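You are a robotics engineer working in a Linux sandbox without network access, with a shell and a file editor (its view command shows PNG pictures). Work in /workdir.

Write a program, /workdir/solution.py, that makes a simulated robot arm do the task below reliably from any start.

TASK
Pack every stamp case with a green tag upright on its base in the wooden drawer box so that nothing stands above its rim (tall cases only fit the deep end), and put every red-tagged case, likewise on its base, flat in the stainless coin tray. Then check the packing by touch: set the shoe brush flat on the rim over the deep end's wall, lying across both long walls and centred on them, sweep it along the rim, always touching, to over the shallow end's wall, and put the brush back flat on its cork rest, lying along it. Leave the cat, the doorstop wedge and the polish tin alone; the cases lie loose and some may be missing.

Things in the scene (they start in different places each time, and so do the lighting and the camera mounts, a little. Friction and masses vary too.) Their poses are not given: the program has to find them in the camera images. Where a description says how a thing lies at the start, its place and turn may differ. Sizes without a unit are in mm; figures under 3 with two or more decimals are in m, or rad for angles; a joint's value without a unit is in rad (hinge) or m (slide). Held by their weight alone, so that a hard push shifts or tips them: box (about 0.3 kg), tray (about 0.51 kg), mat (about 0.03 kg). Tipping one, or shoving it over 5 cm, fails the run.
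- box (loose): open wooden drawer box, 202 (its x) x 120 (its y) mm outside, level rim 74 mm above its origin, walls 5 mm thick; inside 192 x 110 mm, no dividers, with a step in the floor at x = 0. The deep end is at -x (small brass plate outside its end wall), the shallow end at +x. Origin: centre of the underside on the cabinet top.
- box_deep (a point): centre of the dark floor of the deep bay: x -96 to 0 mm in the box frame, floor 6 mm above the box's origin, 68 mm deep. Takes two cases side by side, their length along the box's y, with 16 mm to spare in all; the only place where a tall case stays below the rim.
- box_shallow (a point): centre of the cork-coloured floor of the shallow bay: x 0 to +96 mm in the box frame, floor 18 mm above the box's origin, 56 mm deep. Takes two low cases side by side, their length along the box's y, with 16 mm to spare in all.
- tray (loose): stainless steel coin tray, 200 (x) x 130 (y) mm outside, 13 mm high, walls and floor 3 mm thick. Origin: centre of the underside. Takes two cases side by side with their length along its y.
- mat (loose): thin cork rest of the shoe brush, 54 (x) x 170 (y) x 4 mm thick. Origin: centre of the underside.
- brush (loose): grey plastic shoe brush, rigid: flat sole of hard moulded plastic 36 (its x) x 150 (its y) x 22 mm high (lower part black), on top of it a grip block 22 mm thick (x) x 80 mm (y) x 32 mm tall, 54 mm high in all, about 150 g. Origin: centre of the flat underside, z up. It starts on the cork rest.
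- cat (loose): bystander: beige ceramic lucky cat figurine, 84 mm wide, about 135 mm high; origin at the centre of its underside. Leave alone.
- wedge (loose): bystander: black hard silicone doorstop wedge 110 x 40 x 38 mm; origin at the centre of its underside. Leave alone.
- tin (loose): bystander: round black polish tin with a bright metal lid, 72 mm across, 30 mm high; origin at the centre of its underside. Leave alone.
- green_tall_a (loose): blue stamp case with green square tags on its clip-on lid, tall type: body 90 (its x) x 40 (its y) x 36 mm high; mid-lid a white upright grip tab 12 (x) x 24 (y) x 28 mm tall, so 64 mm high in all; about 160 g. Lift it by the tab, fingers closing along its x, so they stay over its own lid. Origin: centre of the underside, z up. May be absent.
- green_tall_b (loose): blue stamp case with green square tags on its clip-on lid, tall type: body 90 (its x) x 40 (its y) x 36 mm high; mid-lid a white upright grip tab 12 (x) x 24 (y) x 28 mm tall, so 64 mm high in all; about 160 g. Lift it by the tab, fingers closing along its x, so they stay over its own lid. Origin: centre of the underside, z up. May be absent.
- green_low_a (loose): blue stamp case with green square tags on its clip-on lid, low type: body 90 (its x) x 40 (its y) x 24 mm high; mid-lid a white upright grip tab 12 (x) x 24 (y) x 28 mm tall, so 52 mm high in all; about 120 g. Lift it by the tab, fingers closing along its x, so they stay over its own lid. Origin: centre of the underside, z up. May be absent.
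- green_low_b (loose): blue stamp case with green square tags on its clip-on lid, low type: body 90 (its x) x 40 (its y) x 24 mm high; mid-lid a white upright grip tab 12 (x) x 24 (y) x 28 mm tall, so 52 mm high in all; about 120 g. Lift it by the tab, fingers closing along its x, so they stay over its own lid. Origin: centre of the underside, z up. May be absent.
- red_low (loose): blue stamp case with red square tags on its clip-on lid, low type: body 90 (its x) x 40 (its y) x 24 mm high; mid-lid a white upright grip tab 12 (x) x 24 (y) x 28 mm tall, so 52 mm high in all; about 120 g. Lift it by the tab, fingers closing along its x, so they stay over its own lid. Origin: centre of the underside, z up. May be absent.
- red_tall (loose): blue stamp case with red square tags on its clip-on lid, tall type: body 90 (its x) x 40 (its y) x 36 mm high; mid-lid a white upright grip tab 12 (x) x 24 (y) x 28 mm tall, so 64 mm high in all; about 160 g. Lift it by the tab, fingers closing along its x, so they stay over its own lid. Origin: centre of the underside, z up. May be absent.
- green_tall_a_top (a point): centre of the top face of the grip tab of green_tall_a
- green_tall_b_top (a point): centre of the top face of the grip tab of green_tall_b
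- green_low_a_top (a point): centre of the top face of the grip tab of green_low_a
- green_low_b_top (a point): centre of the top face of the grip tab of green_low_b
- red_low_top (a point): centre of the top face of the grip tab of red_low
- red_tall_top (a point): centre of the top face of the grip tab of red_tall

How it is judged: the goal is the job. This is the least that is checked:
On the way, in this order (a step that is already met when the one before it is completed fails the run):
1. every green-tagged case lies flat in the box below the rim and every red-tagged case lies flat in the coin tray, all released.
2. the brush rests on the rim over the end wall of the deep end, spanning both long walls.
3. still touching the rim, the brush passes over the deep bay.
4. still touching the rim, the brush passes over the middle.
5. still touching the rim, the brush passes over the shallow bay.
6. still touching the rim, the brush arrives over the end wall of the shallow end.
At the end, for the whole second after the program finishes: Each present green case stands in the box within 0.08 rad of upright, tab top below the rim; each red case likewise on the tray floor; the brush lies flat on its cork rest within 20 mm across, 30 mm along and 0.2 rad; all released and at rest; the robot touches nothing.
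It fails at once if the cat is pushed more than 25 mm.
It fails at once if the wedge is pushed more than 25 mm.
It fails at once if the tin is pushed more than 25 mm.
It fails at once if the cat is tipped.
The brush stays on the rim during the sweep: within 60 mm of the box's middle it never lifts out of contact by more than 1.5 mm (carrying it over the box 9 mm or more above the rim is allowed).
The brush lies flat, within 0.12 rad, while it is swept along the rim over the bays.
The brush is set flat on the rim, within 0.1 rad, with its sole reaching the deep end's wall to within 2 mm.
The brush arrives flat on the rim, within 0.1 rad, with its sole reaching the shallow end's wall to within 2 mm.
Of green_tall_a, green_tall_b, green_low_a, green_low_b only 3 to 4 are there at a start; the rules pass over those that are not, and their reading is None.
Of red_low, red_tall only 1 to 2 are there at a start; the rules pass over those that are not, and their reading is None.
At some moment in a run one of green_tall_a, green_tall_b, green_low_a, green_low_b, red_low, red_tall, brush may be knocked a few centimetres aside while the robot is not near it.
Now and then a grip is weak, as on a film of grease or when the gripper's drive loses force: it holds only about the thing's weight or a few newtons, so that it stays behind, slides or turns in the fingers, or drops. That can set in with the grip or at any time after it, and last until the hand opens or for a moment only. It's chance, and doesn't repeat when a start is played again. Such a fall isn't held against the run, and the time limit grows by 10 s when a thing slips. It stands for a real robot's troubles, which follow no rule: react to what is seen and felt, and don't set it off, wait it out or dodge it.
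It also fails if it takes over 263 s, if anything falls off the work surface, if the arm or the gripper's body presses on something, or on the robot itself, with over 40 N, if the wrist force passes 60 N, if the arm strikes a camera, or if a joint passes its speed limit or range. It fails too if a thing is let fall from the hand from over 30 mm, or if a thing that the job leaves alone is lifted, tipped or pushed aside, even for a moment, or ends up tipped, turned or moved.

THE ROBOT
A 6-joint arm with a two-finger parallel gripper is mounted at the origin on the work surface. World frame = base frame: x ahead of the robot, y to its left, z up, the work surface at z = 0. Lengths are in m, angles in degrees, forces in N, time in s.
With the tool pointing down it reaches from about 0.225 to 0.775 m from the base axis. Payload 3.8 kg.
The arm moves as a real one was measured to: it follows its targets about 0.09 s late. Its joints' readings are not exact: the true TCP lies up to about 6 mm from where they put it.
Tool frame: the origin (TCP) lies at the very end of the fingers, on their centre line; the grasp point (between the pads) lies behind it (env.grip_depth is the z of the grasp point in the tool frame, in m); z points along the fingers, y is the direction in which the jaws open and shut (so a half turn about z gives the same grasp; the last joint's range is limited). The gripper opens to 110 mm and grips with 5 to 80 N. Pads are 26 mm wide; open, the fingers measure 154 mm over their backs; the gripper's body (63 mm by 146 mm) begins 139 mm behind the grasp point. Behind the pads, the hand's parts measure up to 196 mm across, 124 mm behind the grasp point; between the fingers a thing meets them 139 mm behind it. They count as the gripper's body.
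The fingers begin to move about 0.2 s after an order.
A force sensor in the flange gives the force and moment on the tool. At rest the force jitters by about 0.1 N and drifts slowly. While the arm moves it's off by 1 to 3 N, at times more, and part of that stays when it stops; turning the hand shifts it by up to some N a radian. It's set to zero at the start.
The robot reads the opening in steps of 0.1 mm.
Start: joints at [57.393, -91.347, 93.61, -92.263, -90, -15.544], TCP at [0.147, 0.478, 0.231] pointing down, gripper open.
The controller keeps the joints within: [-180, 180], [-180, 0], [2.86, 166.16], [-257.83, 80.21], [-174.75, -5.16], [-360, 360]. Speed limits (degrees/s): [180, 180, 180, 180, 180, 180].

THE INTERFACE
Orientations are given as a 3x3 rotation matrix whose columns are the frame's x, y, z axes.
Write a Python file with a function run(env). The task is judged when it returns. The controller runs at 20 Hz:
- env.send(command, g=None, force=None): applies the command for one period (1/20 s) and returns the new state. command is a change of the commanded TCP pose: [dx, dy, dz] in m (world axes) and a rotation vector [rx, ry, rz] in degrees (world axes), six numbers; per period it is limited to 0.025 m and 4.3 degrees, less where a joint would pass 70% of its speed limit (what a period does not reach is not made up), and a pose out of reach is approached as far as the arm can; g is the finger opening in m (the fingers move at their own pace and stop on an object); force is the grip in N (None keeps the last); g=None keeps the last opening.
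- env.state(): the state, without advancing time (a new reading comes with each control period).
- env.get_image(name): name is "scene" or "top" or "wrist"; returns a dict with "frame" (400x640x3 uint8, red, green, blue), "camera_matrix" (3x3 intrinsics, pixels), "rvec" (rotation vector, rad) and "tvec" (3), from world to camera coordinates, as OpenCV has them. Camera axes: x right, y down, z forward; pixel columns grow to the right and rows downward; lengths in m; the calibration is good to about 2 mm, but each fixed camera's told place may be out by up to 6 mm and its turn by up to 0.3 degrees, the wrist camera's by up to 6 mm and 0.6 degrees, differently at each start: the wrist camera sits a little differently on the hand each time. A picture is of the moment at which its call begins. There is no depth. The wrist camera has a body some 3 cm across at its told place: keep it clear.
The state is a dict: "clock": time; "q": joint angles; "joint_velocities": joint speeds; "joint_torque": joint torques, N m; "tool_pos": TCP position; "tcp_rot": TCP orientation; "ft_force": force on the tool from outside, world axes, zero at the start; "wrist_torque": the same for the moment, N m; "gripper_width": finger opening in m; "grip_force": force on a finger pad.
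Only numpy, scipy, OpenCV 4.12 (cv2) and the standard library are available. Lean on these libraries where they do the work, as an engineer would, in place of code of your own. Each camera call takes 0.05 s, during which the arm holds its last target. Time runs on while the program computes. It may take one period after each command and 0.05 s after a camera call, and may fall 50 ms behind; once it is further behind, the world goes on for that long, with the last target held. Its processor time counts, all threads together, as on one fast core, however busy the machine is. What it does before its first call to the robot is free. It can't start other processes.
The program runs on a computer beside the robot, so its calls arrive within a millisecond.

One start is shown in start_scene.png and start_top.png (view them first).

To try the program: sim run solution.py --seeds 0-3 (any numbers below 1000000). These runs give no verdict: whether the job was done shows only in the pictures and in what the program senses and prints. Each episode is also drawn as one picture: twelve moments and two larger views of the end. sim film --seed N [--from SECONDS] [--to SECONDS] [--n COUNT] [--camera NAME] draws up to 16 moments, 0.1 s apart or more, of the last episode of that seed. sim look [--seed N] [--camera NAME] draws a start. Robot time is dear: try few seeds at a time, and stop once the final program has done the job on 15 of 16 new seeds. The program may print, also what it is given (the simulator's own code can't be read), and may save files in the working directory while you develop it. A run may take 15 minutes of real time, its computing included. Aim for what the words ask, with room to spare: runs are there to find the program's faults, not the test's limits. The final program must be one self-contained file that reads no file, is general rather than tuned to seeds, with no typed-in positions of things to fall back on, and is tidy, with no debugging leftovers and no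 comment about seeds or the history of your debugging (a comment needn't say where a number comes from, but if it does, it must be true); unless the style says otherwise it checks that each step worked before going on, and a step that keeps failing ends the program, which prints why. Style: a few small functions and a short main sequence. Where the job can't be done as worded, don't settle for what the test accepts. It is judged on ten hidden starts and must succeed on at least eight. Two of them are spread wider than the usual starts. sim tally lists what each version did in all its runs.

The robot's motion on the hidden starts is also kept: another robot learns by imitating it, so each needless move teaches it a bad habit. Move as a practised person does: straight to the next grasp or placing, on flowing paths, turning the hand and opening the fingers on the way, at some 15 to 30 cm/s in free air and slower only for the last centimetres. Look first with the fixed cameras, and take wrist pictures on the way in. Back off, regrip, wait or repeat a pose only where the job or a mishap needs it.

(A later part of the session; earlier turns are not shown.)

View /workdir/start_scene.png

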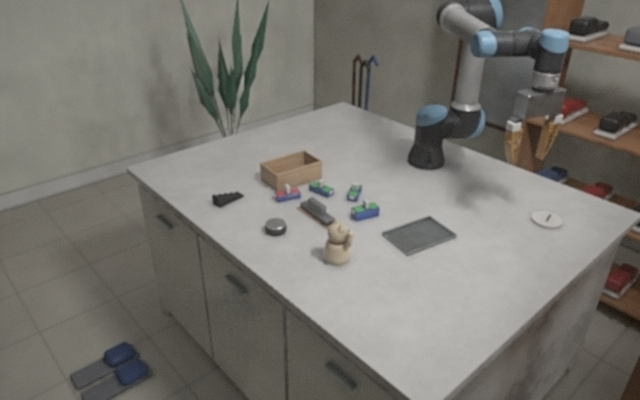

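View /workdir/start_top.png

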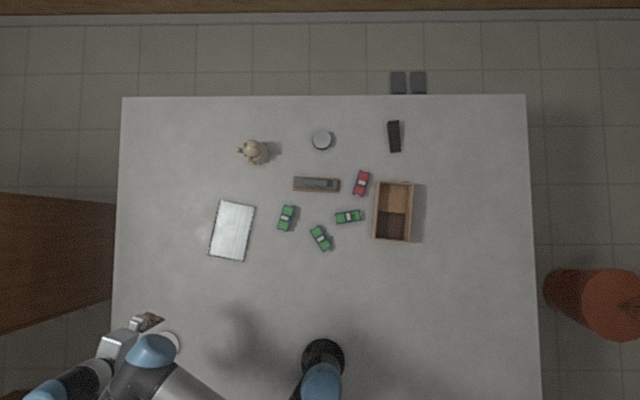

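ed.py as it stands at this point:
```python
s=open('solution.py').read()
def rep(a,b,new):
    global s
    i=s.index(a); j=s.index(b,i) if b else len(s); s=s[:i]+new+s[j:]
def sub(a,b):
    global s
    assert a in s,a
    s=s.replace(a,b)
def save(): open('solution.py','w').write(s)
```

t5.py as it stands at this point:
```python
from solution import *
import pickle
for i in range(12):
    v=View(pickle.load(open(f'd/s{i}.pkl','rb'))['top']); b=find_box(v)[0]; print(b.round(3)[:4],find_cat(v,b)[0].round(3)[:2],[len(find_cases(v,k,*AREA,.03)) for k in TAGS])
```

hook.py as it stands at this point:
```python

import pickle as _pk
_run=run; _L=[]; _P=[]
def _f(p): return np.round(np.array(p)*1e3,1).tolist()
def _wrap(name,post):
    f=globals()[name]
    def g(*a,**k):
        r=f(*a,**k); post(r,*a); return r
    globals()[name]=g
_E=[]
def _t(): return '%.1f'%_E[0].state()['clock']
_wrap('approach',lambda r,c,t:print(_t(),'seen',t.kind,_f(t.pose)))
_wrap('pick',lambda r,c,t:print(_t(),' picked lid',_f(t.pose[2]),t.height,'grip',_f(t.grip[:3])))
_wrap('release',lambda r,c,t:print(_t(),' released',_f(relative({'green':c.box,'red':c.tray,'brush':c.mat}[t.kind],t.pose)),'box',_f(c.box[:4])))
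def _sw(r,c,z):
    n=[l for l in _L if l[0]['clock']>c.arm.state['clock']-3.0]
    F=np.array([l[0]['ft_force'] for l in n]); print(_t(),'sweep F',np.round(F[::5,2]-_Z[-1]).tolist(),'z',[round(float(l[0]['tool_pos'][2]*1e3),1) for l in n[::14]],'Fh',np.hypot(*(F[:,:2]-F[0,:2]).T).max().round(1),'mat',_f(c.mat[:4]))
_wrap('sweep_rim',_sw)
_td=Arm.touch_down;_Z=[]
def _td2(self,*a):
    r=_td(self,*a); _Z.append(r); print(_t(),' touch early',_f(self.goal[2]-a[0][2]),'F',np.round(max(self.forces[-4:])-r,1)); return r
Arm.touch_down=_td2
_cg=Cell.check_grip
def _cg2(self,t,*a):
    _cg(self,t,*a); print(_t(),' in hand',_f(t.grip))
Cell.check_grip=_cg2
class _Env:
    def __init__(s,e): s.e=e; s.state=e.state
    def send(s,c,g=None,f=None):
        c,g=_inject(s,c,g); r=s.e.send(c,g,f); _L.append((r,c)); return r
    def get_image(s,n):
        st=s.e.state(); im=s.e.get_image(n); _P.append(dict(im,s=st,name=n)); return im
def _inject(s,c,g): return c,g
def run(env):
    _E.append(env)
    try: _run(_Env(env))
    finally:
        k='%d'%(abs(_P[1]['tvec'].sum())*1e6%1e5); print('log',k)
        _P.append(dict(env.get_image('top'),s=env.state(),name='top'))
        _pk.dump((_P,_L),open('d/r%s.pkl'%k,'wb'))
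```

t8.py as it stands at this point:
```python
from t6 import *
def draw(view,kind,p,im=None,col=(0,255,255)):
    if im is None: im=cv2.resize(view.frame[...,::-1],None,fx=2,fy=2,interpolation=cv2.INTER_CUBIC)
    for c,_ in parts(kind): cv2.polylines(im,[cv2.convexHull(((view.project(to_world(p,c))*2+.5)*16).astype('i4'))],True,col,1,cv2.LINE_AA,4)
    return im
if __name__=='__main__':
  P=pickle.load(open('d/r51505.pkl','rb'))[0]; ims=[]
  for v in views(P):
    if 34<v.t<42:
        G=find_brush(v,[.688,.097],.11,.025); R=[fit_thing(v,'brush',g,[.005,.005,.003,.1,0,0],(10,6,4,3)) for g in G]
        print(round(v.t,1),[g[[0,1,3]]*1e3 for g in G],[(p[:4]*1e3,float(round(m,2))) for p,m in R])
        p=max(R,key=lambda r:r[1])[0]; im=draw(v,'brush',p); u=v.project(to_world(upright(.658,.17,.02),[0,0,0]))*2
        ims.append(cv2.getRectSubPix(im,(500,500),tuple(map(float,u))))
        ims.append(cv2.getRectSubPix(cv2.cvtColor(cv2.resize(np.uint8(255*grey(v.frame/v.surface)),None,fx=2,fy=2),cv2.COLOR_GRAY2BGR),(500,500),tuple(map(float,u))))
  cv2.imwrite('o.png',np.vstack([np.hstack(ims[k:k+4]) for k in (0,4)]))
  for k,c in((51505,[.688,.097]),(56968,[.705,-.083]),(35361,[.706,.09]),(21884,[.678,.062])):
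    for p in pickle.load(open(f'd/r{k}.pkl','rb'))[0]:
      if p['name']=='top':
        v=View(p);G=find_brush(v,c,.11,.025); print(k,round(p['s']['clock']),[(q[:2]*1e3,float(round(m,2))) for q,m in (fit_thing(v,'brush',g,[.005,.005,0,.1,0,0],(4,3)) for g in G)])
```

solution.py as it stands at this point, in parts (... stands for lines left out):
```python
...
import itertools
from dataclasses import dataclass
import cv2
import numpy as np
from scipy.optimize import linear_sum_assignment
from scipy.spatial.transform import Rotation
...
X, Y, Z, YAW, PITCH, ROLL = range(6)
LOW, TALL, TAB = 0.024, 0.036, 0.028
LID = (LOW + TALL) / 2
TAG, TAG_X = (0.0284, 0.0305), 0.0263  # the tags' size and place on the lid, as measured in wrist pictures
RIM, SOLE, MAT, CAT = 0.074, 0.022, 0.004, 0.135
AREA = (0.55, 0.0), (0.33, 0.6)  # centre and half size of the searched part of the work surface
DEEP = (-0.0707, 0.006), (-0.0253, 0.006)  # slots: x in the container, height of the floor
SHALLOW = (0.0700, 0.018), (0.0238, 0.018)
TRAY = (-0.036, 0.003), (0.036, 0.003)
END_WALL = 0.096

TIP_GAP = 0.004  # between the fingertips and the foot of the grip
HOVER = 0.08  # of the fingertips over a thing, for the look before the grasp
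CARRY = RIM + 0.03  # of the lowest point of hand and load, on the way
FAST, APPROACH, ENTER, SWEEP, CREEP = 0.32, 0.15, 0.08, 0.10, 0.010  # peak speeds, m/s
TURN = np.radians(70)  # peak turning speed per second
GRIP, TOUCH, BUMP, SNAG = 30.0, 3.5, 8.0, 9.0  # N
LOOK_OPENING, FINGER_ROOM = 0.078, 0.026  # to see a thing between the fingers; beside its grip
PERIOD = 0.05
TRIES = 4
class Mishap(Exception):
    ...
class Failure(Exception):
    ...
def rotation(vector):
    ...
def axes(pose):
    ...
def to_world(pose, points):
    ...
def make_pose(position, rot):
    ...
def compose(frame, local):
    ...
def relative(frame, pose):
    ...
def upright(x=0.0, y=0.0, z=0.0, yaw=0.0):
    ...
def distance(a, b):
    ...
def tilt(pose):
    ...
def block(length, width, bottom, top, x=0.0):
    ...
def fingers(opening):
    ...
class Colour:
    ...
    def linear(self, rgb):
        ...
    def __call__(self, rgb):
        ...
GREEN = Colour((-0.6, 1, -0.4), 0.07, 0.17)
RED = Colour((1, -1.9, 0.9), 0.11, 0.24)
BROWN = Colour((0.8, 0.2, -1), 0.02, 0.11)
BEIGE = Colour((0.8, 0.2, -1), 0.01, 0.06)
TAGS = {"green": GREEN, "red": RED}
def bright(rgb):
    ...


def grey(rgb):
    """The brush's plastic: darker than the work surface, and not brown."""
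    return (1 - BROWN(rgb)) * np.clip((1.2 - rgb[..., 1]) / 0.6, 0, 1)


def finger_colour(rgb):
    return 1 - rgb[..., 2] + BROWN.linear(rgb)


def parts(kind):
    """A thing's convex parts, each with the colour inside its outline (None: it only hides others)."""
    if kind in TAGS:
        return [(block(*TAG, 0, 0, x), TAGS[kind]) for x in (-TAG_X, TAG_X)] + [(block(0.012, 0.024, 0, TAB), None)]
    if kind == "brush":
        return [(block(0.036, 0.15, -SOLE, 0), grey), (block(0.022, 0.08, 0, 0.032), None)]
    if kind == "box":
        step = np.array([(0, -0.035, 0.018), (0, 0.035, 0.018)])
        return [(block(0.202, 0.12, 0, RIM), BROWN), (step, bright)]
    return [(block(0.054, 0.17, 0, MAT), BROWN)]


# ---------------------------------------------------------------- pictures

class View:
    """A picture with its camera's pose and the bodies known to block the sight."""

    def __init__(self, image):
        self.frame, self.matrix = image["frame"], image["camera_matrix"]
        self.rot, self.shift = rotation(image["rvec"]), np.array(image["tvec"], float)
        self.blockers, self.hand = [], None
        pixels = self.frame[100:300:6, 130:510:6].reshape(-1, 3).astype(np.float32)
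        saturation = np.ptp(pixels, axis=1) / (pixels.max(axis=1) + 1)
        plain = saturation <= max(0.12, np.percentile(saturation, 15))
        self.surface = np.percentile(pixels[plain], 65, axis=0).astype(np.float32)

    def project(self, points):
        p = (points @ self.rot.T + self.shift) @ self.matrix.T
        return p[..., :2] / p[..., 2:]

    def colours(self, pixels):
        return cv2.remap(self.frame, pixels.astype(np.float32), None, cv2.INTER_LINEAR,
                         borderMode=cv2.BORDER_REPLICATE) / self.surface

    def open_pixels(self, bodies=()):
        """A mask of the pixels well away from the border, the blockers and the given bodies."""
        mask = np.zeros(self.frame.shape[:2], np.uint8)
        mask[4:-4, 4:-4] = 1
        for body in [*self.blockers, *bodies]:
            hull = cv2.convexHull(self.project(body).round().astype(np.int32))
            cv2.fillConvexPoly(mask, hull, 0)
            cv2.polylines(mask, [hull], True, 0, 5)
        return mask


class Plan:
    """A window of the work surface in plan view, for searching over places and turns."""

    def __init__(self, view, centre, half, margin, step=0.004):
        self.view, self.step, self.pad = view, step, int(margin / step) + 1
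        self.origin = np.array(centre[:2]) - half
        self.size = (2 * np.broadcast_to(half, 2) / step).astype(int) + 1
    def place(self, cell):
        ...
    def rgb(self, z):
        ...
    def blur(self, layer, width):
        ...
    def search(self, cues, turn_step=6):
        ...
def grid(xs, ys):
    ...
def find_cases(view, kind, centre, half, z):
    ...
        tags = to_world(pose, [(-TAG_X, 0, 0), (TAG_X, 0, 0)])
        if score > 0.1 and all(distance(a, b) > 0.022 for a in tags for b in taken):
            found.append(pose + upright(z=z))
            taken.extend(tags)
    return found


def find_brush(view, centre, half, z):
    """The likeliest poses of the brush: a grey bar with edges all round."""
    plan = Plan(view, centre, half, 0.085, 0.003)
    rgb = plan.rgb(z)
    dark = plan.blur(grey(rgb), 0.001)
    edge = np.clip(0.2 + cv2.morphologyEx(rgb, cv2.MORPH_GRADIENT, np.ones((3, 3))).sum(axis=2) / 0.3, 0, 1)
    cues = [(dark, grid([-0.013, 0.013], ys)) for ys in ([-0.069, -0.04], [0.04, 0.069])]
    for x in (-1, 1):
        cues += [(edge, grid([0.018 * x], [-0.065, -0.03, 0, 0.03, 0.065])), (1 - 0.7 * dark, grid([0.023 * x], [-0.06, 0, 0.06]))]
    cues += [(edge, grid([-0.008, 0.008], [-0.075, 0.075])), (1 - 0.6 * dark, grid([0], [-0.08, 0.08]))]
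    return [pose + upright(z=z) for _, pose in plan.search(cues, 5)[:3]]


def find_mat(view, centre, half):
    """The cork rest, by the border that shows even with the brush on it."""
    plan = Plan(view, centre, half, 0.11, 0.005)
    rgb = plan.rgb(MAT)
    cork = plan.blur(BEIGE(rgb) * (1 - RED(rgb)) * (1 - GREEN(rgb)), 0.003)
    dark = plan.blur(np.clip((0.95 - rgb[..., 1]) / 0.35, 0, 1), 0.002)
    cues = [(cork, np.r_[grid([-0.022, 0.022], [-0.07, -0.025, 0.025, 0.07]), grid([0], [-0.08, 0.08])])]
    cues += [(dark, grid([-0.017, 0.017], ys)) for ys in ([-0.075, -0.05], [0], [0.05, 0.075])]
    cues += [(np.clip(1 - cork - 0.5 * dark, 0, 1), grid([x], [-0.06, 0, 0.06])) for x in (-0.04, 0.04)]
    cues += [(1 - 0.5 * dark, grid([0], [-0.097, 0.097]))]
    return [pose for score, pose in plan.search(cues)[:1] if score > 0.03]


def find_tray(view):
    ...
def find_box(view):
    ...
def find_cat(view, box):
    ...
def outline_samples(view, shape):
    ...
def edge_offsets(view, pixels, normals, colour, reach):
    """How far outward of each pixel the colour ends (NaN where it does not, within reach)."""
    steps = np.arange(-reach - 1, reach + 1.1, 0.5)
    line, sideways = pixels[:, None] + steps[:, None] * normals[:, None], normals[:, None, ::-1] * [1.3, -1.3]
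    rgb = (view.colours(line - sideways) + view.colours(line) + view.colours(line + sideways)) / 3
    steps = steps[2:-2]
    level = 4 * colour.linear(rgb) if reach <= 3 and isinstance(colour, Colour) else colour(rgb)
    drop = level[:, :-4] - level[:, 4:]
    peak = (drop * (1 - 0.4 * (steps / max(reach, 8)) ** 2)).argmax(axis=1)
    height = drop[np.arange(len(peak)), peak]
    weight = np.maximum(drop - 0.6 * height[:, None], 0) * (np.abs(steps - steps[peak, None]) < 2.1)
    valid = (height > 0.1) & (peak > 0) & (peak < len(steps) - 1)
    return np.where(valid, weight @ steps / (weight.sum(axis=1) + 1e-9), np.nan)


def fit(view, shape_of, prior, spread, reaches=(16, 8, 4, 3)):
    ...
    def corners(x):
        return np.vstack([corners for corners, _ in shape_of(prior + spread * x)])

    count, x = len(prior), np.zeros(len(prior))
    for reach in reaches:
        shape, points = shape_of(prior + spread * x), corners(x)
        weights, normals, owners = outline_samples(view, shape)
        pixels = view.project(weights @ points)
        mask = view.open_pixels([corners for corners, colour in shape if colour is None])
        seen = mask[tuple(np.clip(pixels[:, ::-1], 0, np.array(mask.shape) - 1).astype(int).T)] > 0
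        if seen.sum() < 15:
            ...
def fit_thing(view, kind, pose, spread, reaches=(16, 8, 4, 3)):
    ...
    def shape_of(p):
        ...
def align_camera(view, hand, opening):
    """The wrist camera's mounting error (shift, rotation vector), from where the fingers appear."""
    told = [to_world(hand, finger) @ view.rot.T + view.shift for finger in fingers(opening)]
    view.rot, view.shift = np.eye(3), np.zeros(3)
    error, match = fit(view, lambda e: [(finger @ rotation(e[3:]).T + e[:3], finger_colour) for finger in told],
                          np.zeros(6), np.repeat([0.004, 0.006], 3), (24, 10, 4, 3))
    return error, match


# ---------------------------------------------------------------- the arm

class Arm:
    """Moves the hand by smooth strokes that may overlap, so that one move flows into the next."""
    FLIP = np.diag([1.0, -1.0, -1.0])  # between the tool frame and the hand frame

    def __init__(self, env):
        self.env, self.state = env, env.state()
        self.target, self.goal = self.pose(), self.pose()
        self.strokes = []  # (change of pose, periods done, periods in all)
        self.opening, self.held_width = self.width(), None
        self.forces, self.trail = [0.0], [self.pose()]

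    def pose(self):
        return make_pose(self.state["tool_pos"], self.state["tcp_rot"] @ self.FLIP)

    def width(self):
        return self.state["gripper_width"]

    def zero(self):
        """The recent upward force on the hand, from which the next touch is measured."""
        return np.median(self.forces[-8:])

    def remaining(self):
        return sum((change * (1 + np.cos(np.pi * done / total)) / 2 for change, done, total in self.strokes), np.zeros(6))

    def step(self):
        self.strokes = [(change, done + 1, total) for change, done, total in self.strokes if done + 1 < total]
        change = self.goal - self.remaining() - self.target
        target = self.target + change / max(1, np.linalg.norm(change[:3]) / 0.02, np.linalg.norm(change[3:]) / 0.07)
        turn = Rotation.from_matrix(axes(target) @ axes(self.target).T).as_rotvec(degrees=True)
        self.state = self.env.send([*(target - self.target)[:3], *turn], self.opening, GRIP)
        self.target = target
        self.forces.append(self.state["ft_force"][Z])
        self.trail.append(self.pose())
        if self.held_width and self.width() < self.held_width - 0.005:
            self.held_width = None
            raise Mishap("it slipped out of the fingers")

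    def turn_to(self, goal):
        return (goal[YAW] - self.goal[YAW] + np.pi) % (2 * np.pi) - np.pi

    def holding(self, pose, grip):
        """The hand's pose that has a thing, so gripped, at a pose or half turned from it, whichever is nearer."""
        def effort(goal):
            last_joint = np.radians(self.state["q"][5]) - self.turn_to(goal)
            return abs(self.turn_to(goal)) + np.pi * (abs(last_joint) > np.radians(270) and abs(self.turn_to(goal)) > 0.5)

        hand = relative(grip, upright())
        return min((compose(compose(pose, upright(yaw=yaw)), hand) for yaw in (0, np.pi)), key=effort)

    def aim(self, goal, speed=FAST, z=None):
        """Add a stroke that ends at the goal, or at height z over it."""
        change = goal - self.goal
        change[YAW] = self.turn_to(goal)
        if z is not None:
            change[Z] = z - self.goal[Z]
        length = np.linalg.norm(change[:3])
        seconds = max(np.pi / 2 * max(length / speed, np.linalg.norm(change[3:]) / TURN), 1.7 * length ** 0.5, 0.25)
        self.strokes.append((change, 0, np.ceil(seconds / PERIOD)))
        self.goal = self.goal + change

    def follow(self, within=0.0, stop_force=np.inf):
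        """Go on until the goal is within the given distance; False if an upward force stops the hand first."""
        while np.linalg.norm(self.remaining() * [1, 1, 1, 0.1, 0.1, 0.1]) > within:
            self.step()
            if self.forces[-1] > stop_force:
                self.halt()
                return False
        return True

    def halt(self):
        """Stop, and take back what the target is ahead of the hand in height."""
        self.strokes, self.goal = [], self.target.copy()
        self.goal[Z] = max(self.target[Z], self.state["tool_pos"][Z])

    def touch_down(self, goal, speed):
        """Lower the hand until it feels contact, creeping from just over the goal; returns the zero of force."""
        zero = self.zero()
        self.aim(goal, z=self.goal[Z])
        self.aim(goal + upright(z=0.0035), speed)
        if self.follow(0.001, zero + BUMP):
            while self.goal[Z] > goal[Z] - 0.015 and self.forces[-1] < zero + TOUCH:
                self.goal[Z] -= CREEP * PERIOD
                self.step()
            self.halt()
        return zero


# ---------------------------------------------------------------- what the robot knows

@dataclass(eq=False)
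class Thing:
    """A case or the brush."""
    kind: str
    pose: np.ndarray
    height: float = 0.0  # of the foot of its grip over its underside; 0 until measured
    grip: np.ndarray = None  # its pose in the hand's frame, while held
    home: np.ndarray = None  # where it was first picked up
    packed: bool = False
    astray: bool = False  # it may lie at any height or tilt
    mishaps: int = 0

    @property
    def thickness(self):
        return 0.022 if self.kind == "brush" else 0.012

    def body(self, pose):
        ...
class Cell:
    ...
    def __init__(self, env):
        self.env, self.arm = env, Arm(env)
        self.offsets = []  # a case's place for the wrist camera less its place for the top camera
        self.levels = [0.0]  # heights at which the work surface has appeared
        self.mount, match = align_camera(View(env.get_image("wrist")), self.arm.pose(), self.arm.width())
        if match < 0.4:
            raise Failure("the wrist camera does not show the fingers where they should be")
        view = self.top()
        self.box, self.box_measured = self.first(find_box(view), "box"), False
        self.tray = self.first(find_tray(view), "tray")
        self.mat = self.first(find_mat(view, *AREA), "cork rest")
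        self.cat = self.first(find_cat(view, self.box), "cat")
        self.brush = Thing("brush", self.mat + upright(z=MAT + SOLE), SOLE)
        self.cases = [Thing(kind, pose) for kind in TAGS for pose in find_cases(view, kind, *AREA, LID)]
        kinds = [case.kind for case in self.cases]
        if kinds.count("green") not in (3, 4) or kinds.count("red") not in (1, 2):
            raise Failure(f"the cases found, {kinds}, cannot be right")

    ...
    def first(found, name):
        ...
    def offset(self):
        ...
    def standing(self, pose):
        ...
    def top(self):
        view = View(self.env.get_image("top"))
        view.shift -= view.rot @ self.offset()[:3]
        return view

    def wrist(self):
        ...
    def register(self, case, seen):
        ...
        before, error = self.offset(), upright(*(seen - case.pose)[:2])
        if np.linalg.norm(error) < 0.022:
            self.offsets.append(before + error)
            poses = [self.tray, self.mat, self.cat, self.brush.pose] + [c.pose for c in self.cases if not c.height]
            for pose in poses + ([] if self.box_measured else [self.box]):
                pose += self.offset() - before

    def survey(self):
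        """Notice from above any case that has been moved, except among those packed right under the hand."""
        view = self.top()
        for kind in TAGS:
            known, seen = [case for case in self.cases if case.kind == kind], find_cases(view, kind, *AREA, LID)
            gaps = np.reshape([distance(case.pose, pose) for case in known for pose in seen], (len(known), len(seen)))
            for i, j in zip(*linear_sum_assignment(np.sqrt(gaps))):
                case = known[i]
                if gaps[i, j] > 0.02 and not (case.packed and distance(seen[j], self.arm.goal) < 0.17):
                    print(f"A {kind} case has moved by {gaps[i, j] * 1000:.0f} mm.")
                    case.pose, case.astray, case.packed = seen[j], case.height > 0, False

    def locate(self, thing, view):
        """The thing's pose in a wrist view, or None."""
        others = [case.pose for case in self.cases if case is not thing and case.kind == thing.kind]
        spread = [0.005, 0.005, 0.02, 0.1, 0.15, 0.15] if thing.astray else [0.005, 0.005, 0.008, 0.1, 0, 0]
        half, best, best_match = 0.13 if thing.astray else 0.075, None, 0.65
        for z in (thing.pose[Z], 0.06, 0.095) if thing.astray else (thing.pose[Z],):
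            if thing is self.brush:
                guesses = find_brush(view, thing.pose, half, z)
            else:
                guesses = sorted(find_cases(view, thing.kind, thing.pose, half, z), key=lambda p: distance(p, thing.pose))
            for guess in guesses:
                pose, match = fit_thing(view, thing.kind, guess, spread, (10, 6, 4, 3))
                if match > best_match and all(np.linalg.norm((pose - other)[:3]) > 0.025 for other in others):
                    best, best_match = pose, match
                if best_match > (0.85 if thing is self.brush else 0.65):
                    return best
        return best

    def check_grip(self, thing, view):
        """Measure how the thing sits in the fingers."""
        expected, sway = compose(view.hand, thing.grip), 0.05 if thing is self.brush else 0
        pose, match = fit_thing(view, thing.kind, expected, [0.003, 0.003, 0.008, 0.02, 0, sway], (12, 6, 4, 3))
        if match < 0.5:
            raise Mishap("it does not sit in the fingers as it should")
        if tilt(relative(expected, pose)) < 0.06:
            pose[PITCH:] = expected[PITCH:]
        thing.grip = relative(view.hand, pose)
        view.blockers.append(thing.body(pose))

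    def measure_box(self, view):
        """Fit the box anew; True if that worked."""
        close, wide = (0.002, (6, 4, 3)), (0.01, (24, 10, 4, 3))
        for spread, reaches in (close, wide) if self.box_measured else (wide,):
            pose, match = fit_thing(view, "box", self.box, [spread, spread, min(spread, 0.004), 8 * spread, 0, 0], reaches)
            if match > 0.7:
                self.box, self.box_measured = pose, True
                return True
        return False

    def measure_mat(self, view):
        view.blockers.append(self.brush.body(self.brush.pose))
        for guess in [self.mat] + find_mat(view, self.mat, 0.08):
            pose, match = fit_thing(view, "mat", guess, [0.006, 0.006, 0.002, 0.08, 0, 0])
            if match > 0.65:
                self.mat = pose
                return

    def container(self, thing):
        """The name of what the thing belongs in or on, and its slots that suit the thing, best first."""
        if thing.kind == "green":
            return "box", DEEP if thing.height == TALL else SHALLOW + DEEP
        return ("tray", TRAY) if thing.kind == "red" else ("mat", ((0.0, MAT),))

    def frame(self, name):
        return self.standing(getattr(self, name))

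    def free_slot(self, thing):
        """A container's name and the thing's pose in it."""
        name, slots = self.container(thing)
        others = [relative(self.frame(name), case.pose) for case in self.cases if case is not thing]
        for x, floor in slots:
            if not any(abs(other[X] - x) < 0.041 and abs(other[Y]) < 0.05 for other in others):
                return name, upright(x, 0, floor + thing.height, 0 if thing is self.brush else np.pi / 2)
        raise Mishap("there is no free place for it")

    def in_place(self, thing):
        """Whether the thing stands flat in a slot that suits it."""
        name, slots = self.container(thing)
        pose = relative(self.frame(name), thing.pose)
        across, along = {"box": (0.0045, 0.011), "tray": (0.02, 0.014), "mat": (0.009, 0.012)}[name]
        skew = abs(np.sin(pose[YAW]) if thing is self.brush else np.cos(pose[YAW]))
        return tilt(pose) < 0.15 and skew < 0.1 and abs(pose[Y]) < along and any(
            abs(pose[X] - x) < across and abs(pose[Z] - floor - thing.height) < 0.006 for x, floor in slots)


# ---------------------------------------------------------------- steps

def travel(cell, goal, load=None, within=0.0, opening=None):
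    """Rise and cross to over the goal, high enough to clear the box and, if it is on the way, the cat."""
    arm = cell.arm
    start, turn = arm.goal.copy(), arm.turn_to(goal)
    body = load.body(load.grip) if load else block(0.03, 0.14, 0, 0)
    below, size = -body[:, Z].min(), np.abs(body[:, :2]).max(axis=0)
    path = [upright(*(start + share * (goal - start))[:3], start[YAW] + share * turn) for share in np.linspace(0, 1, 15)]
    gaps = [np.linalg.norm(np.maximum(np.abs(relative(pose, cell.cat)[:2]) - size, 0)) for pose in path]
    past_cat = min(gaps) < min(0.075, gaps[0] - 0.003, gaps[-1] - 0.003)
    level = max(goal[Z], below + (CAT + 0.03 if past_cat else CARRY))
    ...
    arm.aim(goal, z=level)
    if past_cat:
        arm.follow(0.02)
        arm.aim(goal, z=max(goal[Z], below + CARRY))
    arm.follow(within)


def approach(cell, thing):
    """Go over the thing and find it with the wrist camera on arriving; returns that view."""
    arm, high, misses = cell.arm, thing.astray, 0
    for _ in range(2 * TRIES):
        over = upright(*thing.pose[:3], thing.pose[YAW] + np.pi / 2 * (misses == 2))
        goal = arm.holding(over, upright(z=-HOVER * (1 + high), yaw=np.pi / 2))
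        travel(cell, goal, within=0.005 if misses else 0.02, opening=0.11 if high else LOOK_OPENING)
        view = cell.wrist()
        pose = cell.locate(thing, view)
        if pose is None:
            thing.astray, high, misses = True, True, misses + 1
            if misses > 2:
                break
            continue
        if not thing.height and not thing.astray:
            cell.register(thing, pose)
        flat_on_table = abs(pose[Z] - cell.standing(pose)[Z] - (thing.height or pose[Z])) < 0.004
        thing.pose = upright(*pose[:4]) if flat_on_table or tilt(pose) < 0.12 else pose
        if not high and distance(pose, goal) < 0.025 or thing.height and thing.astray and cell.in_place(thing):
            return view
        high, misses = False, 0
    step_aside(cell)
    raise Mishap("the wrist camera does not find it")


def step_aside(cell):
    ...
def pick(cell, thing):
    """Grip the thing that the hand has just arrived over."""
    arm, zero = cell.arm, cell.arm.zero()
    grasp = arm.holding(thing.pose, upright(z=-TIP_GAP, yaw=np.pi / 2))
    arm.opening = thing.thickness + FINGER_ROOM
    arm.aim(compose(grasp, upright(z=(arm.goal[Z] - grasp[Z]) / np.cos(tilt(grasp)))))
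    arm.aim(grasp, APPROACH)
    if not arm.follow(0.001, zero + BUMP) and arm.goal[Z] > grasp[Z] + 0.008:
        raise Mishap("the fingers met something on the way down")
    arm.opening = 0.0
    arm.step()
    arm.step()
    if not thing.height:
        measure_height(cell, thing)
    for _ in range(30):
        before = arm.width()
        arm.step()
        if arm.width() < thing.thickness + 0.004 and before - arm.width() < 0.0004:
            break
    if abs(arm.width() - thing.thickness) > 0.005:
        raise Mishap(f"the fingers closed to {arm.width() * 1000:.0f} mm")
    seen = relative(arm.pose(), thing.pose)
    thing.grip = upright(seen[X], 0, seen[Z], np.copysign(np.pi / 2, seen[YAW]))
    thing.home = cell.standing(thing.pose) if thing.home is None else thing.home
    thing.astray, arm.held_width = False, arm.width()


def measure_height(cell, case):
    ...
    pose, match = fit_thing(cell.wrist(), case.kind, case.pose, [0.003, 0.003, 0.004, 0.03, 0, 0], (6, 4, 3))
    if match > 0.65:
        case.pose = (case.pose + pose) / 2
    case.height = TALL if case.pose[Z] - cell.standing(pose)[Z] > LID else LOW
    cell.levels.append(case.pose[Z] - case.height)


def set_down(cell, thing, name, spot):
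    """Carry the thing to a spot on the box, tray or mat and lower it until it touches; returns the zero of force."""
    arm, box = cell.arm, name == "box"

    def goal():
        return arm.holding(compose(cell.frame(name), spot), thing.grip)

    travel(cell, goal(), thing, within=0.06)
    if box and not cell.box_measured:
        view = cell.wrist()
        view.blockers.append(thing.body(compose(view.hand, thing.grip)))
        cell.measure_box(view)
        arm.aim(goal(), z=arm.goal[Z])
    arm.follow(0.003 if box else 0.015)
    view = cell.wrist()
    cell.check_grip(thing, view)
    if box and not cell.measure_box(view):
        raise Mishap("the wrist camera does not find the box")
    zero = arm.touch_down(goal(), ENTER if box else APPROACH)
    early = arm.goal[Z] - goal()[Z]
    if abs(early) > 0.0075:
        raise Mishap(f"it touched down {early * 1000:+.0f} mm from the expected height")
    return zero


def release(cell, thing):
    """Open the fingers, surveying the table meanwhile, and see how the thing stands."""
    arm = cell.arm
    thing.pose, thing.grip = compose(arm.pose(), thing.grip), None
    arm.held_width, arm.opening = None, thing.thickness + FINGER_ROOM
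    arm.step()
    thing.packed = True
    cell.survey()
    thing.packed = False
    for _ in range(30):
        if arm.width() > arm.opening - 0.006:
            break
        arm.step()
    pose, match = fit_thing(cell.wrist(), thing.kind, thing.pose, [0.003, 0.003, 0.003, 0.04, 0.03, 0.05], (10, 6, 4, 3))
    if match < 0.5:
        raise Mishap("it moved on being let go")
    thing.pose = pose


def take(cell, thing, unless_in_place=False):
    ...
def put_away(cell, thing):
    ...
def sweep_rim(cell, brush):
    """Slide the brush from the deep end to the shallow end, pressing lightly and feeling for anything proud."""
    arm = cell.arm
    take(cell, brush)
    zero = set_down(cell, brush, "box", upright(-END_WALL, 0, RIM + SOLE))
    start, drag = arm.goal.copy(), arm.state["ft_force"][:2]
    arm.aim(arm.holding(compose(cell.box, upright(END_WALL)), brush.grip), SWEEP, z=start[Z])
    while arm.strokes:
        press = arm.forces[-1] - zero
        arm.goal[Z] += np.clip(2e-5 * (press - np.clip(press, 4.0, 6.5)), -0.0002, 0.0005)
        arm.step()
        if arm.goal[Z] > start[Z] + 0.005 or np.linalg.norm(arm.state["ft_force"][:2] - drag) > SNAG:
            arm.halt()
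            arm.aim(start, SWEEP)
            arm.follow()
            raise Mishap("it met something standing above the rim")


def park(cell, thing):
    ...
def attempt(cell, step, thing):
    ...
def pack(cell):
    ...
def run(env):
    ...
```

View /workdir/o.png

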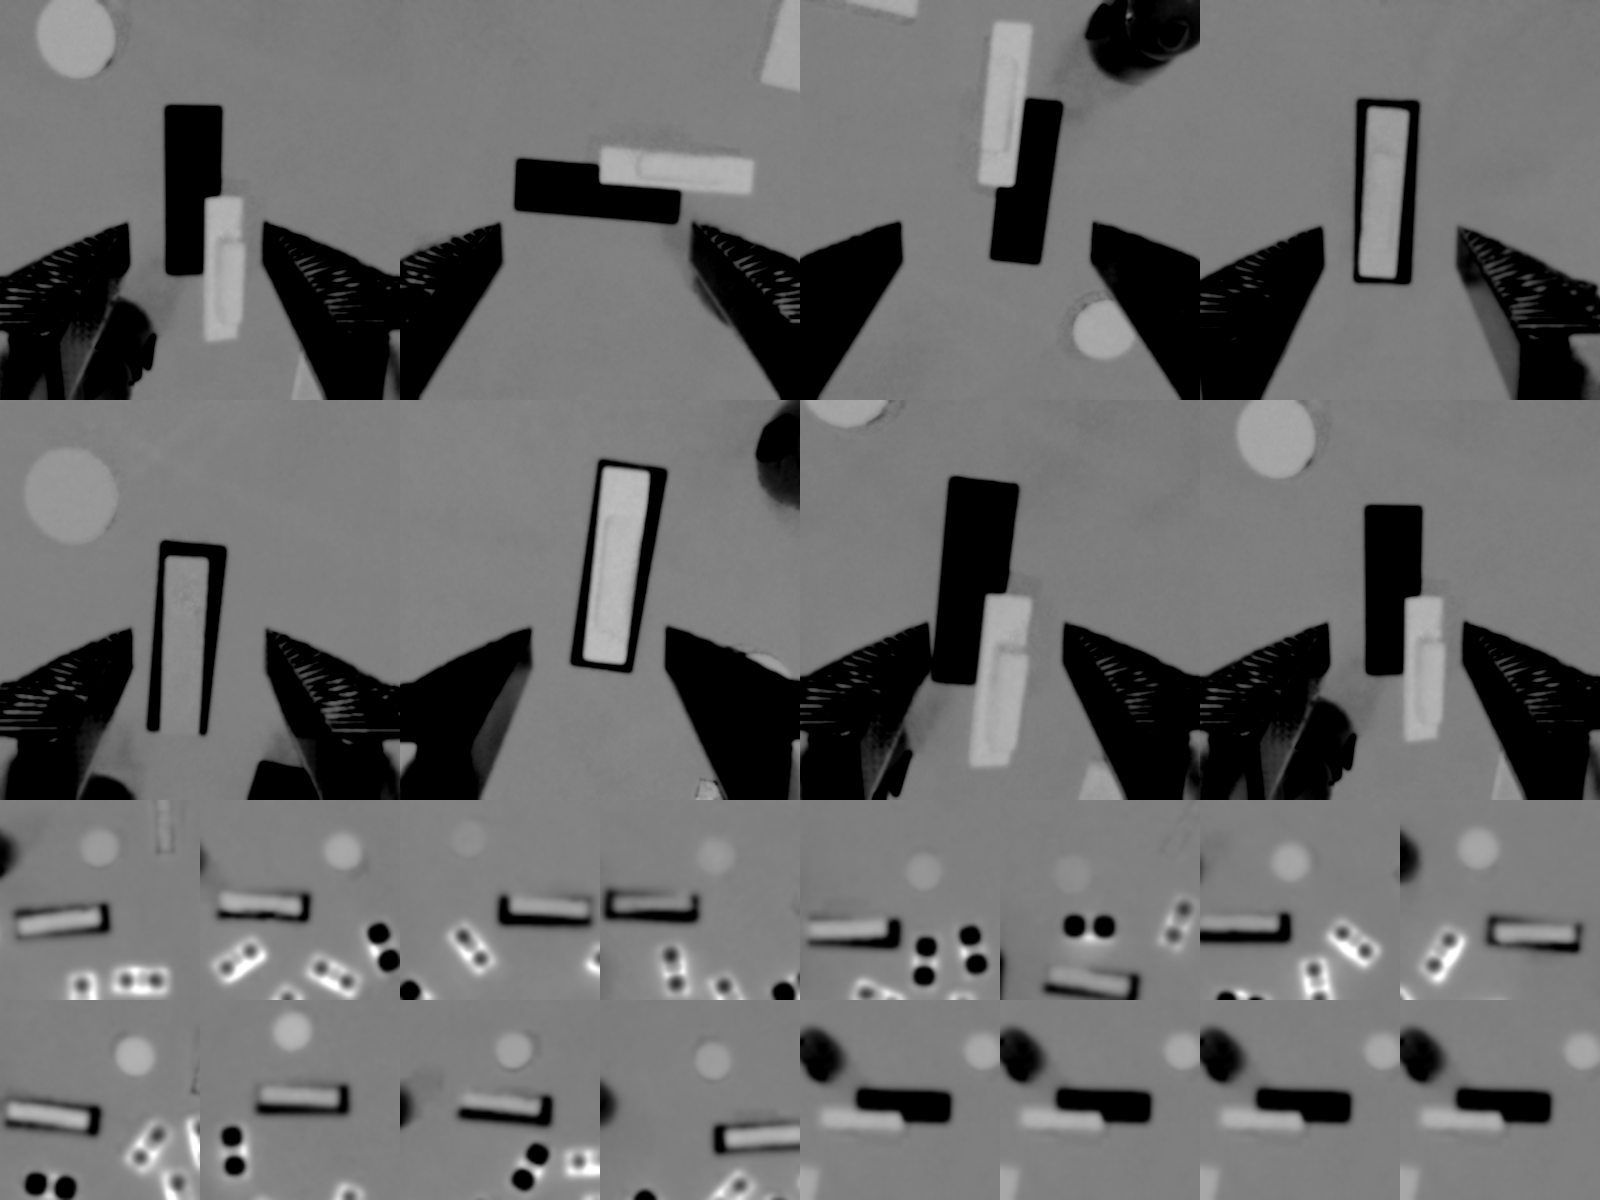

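```bash
cd /workdir; python3 - <<'E'
from ed import *
rep('def grey','def finger_colour','')
sub('TAGS = {','BLUISH = Colour((-0.7, -0.3, 1), -0.003, 0.014)  # the grey of the brush\nTAGS = {')
sub('-SOLE, 0), grey)','-SOLE, 0), BLUISH)')
sub("level = 4 * colour.linear(rgb) if","level = colour.linear(rgb) / (1.5 * colour.full) if")
rep('def find_brush','def find_mat','''def find_brush(view, centre, half, z, least=0.05):
    """The likeliest poses of the brush: a bluish grey bar."""
    plan = Plan(view, centre, half, 0.085, 0.003)
    rgb = plan.blur(plan.rgb(z), 0.002)
    grey = BLUISH(rgb) * np.clip((1.2 - rgb[..., 1]) / 0.3, 0, 1)
    cues = [(grey, grid([-0.012, 0.012], ys)) for ys in ([-0.069, -0.045], [-0.015, 0.015], [0.045, 0.069])]
    cues += [(1 - 0.8 * grey, grid([x], [-0.065, -0.045, 0, 0.045, 0.065])) for x in (-0.024, 0.024)]
    cues += [(1 - 0.8 * grey, grid([0], [-0.08, 0.08]))]
    return [pose + upright(z=z) for score, pose in plan.search(cues, 5)[:2] if score > least]


''')
rep("    def __init__(self, image):","    def project",'''    def __init__(self, image, table=np.s_[:280:6, ::6]):
        self.frame, self.matrix = image["frame"], image["camera_matrix"]
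        self.rot, self.shift = rotation(image["rvec"]), np.array(image["tvec"], float)
        self.blockers, self.hand = [], None
        pixels = self.frame[table].reshape(-1, 3) + np.float32(0.5)
        saturation = np.ptp(pixels, axis=1) / pixels.max(axis=1)
        pixels = pixels[saturation <= max(0.12, np.percentile(saturation, 15))]
        tints = np.sort(pixels / pixels[:, 1:2], axis=0)
        tint = tints[len(tints) // 3:-len(tints) // 3].mean(axis=0)
        self.surface = np.float32(tint * np.percentile(pixels[:, 1], 60))

''')
sub('View(self.env.get_image("top"))','View(self.env.get_image("top"), np.s_[100:300:5, 130:510:5])')
sub("TRAY = (-0.036, 0.003), (0.036, 0.003)","TRAY = tuple((x, 0.003) for x in (-0.036, 0.036, -0.069, 0.069))")
rep("    def survey","    def check_grip",'''    def survey(self):
        """Notice from above what has been moved, except for things put away right under the hand."""
        view = self.top()
        for kind in TAGS:
            known, seen = [case for case in self.cases if case.kind == kind], find_cases(view, kind, *AREA, LID)
            gaps = np.reshape([distance(case.pose, pose) for case in known for pose in seen], (len(known), len(seen)))
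            for i, j in zip(*linear_sum_assignment(np.sqrt(gaps))):
                self.note_move(known[i], seen[j])
        if not self.brush.packed and self.brush.grip is None:
            for pose in find_brush(view, self.brush.pose, 0.15 if self.brush.astray else 0.1, MAT + SOLE, 0.3)[:1]:
                self.note_move(self.brush, pose)

    def note_move(self, thing, seen):
        moved = distance(thing.pose, seen)
        if moved > 0.02 and not (thing.packed and distance(seen, self.arm.goal) < 0.17):
            print(f"The {thing} has moved by {moved * 1000:.0f} mm.")
            thing.pose = upright(seen[X], seen[Y], thing.pose[Z], seen[YAW])
            if thing.packed:
                thing.packed = thing.kind == "red" and self.in_place(thing)
                thing.astray = not thing.packed

    def locate(self, thing, view, half):
        """The thing's pose in a wrist view, up to half from where it was, or None. Tilted only if it must be."""
        others = [case.pose for case in self.cases if case is not thing and case.kind == thing.kind]
        best, best_match = None, 0.65
        for z in (thing.pose[Z], 0.06, 0.1) if thing.astray else (thing.pose[Z],):
            if thing is self.brush:
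                guesses = find_brush(view, thing.pose, half, z)
            else:
                guesses = sorted(find_cases(view, thing.kind, thing.pose, half, z), key=lambda p: distance(p, thing.pose))
            for guess, lean in itertools.product(guesses, (0, 0.2) if thing.astray else (0,)):
                spread = [0.005, 0.005, 0.02 if thing.astray else 0.007, 0.1, lean, lean]
                pose, match = fit_thing(view, thing.kind, guess, spread, (10, 6, 4, 3))
                if match > best_match and all(np.linalg.norm((pose - other)[:3]) > 0.025 for other in others):
                    best, best_match = pose, match
                if best_match > (0.9 if thing.astray else 0.75):
                    return best
        return best

    def inspect_box(self, view):
        """Fit the box anew, and check those packed cases that the view shows; False if there is no box."""
        close, wide = (0.002, (6, 4, 3)), (0.01, (24, 10, 4, 3))
        for spread, reaches in (close, wide) if self.box_measured else (wide,):
            pose, match = fit_thing(view, "box", self.box, [spread, spread, min(spread, 0.004), 8 * spread, 0, 0], reaches)
            if match > 0.7:
                self.box, self.box_measured = pose, True
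                break
        else:
            return False
        for case in self.cases:
            if case.packed and case.kind == "green" and view.shows(to_world(case.pose, [(-TAG_X, 0, 0), (TAG_X, 0, 0)])):
                pose = self.locate(case, view, 0.032)
                if pose is not None and distance(pose, case.pose) > 0.004:
                    print(f"The {case} has moved by {distance(pose, case.pose) * 1000:.0f} mm in the box.")
                    case.pose = pose
                    case.packed = self.in_place(case)
                    case.astray = not case.packed
        return True

''')
rep("    def measure_box","    def measure_mat","")
rep("    def container","\n\n# ------",'''    def container(self, thing):
        """The name of what the thing belongs in or on, and the slots there that suit it."""
        if thing.kind == "green":
            return "box", DEEP if thing.height == TALL else SHALLOW
        return ("tray", TRAY) if thing.kind == "red" else ("mat", ((0.0, MAT),))

    def frame(self, name):
        return self.standing(getattr(self, name))

    def footprint(self, thing, name):
        """The least and greatest (x, y) of the thing in a container's frame."""
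        corners = thing.body(relative(self.frame(name), thing.pose))[:, :2]
        return corners.min(axis=0), corners.max(axis=0)

    def free_slot(self, thing):
        """The thing's pose in the frame of its container."""
        name, slots = self.container(thing)
        others = [self.footprint(case, name) for case in self.cases if case is not thing]
        for x, floor in slots:
            if not any(np.all(low < (x + 0.022, 0.048)) and np.all(high > (x - 0.022, -0.048)) for low, high in others):
                return upright(x, 0, floor + thing.height, 0 if thing is self.brush else np.pi / 2)
        raise Mishap("there is no free place for it")

    def in_place(self, thing):
        """Whether the thing stands flat where it belongs, and leaves room for those still to come."""
        name, slots = self.container(thing)
        pose, (low, high) = relative(self.frame(name), thing.pose), self.footprint(thing, name)
        left, right, side = {"mat": (-0.028, 0.028, 0.09), "tray": (-0.097, 0.097, 0.064),
                             "box": (-0.099, 0.003, 0.06) if slots is DEEP else (-0.008, 0.099, 0.06)}[name]
        inside = np.all(low > (left, -side)) and np.all(high < (right, side))
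        tidy = name != "box" or any(x - 0.0235 < low[X] and high[X] < x + 0.0235 for x, _ in slots)
        last = all(case.packed or case is thing or case.kind != "green" or self.container(case)[1] is not slots and case.height
                   for case in self.cases)
        return bool(inside and (tidy or last) and tilt(pose) < 0.15 and abs(pose[Z] - slots[0][1] - thing.height) < 0.006)
''')
sub('''    @property
    def thickness''','''    def __str__(self):
        return self.kind if self.kind == "brush" else f"{self.kind} case"

    @property
    def thickness''')
sub('''        return mask

''','''        return mask

    def shows(self, points, bodies=()):
''') if 0 else None
rep("    def open_pixels","class Plan",'''    def visible(self, points, bodies=()):
        """Which points lie in the picture and well clear of the blockers and of the given bodies."""
        mask = np.zeros(self.frame.shape[:2], np.uint8)
        mask[4:-4, 4:-4] = 1
        for body in [*self.blockers, *bodies]:
            hull = cv2.convexHull(self.project(body).round().astype(np.int32))
            cv2.fillConvexPoly(mask, hull, 0)
            cv2.polylines(mask, [hull], True, 0, 5)
        rows, columns = np.clip(self.project(points)[:, ::-1], 0, np.array(mask.shape) - 1).astype(int).T
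        return mask[rows, columns] > 0


''')
rep("        mask = view.open_pixels","        if seen.sum()","        seen = view.visible(weights @ points, [corners for corners, colour in shape if colour is None])\n")
sub('''            if case.packed and case.kind == "green" and view.shows(to_world(case.pose, [(-TAG_X, 0, 0), (TAG_X, 0, 0)])):
''','''            tags = to_world(case.pose, block(2 * TAG_X, 0.01, 0, 0))
            if case.packed and case.kind == "green" and view.visible(tags).all():
''')
sub("pose = cell.locate(thing, view)","pose = cell.locate(thing, view, 0.13 if high else 0.09)")
rep("        flat_on_table =","        high, misses = False","""        thing.pose = upright(*pose[:4]) if tilt(pose) < 0.1 else pose
        if not high and distance(pose, goal) < 0.025 or may_stay and thing.height and cell.in_place(thing):
            return view
""")
sub("def approach(cell, thing):","def approach(cell, thing, may_stay):")
rep("def set_down","def release",'''def set_down(cell, thing, name, spot):
    """Carry the thing to spot(thing) on the box, tray or mat and lower it until it touches; returns the zero of force."""
    arm, box = cell.arm, name == "box"

    def goal():
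        return arm.holding(compose(cell.frame(name), spot(thing)), thing.grip)

    travel(cell, goal(), thing, within=0.07)
    if box:
        view = cell.wrist()
        view.blockers.append(thing.body(compose(view.hand, thing.grip)))
        cell.inspect_box(view)
        arm.aim(goal(), z=arm.goal[Z])
    arm.follow(0.003 if box else 0.015)
    view = cell.wrist()
    cell.check_grip(thing, view)
    if box and not cell.inspect_box(view):
        raise Mishap("the wrist camera does not find the box")
    final = goal()
    zero = arm.touch_down(final, ENTER if box else APPROACH)
    early = arm.goal[Z] - final[Z]
    if abs(early) > 0.0075:
        raise Mishap(f"it touched down {early * 1000:+.0f} mm from the expected height")
    return zero


''')
rep("def take","    start, drag",'''def take(cell, thing, may_stay=False):
    """Have the thing in the hand; False if it turns out to lie where it belongs and may stay there."""
    if thing.grip is None:
        view = approach(cell, thing, may_stay)
        if may_stay and thing.height and cell.in_place(thing):
            return False
        pick(cell, thing)
        if thing is cell.brush and distance(thing.pose, cell.mat) < 0.12:
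            cell.measure_mat(view)
    return True


def put_away(cell, thing):
    """Put a case in its slot, or the brush on its rest."""
    if take(cell, thing, may_stay=True):
        set_down(cell, thing, cell.container(thing)[0], cell.free_slot)
        release(cell, thing)
    if not cell.in_place(thing):
        raise Mishap("it does not stand flat in its place")
    thing.packed, thing.astray = True, False


def sweep_rim(cell, brush):
    """Slide the brush from the deep end to the shallow end, pressing lightly and feeling for anything proud."""
    def deep_end(_):
        if not all(case.packed for case in cell.cases):
            raise Mishap("a case has to be packed again first")
        return upright(-END_WALL, 0, RIM + SOLE)

    arm = cell.arm
    take(cell, brush)
    zero = set_down(cell, brush, "box", deep_end)
''')
sub('''            raise Mishap("it met something standing above the rim")
''','''            for case in cell.cases:
                if case.kind == "green":
                    case.packed, case.astray = False, True
            raise Mishap("it met something standing above the rim")
    cell.swept = True
''')
sub("thing.astray, arm.held_width = False, arm.width()","thing.packed, thing.astray, arm.held_width = False, False, arm.width()")
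sub("        self.levels = [0.0]","        self.swept = False\n        self.levels = [0.0]")
rep("def park",None,'''def park(cell, case):
    """Put the case back where it came from, to grip it afresh."""
    goal = cell.arm.holding(case.home + upright(z=case.height), case.grip)
    travel(cell, goal, case, within=0.005)
    cell.arm.touch_down(goal, ENTER)
    release(cell, case)


def recover(cell, thing, mishap):
    """Stop, and note where the thing may be now if it is not in the hand."""
    arm = cell.arm
    print(f"At {arm.state['clock']:.1f} s, {thing}: {mishap}.")
    thing.mishaps += 1
    if thing.mishaps > TRIES:
        raise Failure(f"the {thing} went wrong {thing.mishaps} times")
    arm.halt()
    if not arm.held_width:
        if thing.grip is not None:
            thing.pose = cell.standing(compose(arm.trail[-6], thing.grip)) + upright(z=thing.height)
        thing.grip, thing.astray, arm.opening = None, True, thing.thickness + FINGER_ROOM
        for _ in range(8):
            arm.step()


def next_step(cell):
    """What to do now, and with which thing; None when the job is done."""
    loose = [case for case in cell.cases if not case.packed]
    if loose and cell.brush.grip is None:
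        cell.swept = False
        case = min(loose, key=lambda c: (c.grip is None, not c.astray, c.kind, distance(c.pose, cell.arm.goal)))
        return (park if case.grip is not None and case.mishaps > 1 else put_away), case
    if not loose and not cell.swept:
        return sweep_rim, cell.brush
    return None if cell.brush.packed else (put_away, cell.brush)


def run(env):
    try:
        cell = Cell(env)
        while todo := next_step(cell):
            step, thing = todo
            try:
                step(cell, thing)
            except Mishap as mishap:
                recover(cell, thing, mishap)
        cell.arm.aim(cell.arm.goal + upright(z=0.07))
        cell.arm.follow()
        print(f"Done: {len(cell.cases)} cases packed, the rim swept and the brush put back.")
    except Failure as failure:
        print(f"Stopped: {failure}.")
''')
save()
E
sed -i "s/lambda r,c,t:print(_t(),'seen'/lambda r,c,t,_:print(_t(),'seen'/" hook.py
sed -i "s/v=View(p);G=find_brush(v,c,.11,.025); print.*/v=View(p,np.s_[100:300:5,130:510:5]); print(k,round(p['s']['clock']),[[(q[:2]*1e3) for q in find_brush(v,c,.1,.025,l)] for l in(.15,.3,.45)])/; s/grey(v.frame/BLUISH(v.frame/" t8.py; python3 t8.py; python3 t6.py | cut -c1-150 | tail -8; sed -i "s/\['top'\]);/['top'],np.s_[100:300:5,130:510:5]);/" t5.py; python3 t5.py
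```

```text
34.5 [array([656., 173.,   0.]), array([659., 149.,   0.])] [(array([658.6, 176.7,  22.5,   4. ]), 0.45), (array([658.2, 146.8,  26.3,  22.8]), 0.51)]
35.0 [array([656., 173.,   0.]), array([656., 149.,   0.])] [(array([658.1, 177.1,  21.9,   8.5]), 0.67), (array([657.2, 141.7,  23.4, -12.2]), 0.47)]
36.9 [array([659., 173.,   0.]), array([659., 146.,   0.])] [(array([661.7, 171.2,  23.3,  -1.7]), 0.62), (array([662.7, 147. ,  23.7, -25.3]), 0.52)]
41.3 [array([659., 173.,   0.]), array([659., 146.,   0.])] [(array([658.9, 169.2,  23.1,   2.4]), 0.88), (array([659.1, 146. ,  24.9,   0.2]), 0.68)]
41.8 [array([659., 173.,   0.]), array([659. , 197. , -87.3])] [(array([658.3, 168.8,  24.3,  -1.4]), 0.72), (array([658.4, 193.2,  24.2, -12.9]), 0.55)]
51505 0 [[], [], []]
51505 8 [[], [], []]
51505 16 [[], [], []]
51505 25 [[], [], []]
51505 32 [[], [], []]
51505 39 [[array([657., 168.])], [array([657., 168.])], []]
51505 53 [[], [], []]
51505 54 [[], [], []]
56968 0 [[], [], []]
56968 9 [[], [], []]
56968 15 [[], [], []]
56968 21 [[], [], []]
56968 30 [[], [], []]
56968 37 [[], [], []]
56968 42 [[], [], []]
56968 57 [[], [], []]
56968 58 [[], [], []]
35361 0 [[], [], []]
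35361 7 [[array([606.,  86.])], [], []]
35361 14 [[], [], []]
35361 22 [[], [], []]
35361 30 [[], [], []]
35361 37 [[], [], []]
35361 42 [[], [], []]
35361 54 [[], [], []]
35361 55 [[], [], []]
21884 0 [[array([581.,  -5.])], [], []]
21884 8 [[], [], []]
21884 15 [[], [], []]
21884 23 [[], [], []]
21884 30 [[], [], []]
21884 43 [[], [], []]
21884 44 [[], [], []]
45.5 0.009 [(array([705.9, -85.9,  24.2, -67.4]), 1.0)]
27.6 0.009 [(array([688. ,  99.1,  25.5, -27.1]), 0.98), (array([ 632.4,  117.6,   20. , 1518.6]), 0.43)]
28.2 0.01 [(array([688. ,  99.1,  25.6, -27.9]), 1.0), (array([688.6, 117.9,  13.6, -32. ]), 0.56)]
29 [28.4 30.5] [0.1 0.1] [22.8 22.8 23.  23.1 23.1 23.1 23.2 23.3 23.4 23.6 23.8 24.  24.  24.2 24.3 24.7 24.8 34.3 34.5 35.  35.6 36.1 36.3 36.7 37.1
[0.496 0.331 0.    6.084] [0.784 0.176] [3, 1]
[ 0.481 -0.367  0.     6.315] [0.76  0.236] [3, 1]
[ 0.423 -0.382  0.     0.181] [0.724 0.252] [4, 2]
[0.545 0.272 0.    6.127] [0.776 0.256] [4, 2]
[0.587 0.318 0.    6.112] [0.78  0.256] [4, 2]
[0.517 0.23  0.    6.233] [0.688 0.252] [4, 1]
[ 0.421 -0.384  0.     6.195] [0.756 0.208] [4, 2]
[ 0.575 -0.295  0.     6.175] [0.776 0.208] [3, 1]
[0.371 0.36  0.    0.114] [0.704 0.232] [4, 2]
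[0.49  0.304 0.    6.139] [0.704 0.244] [3, 1]
[ 0.481 -0.352  0.     0.106] [0.708 0.192] [4, 2]
[0.453 0.398 0.    6.098] [0.7   0.208] [4, 2]
```

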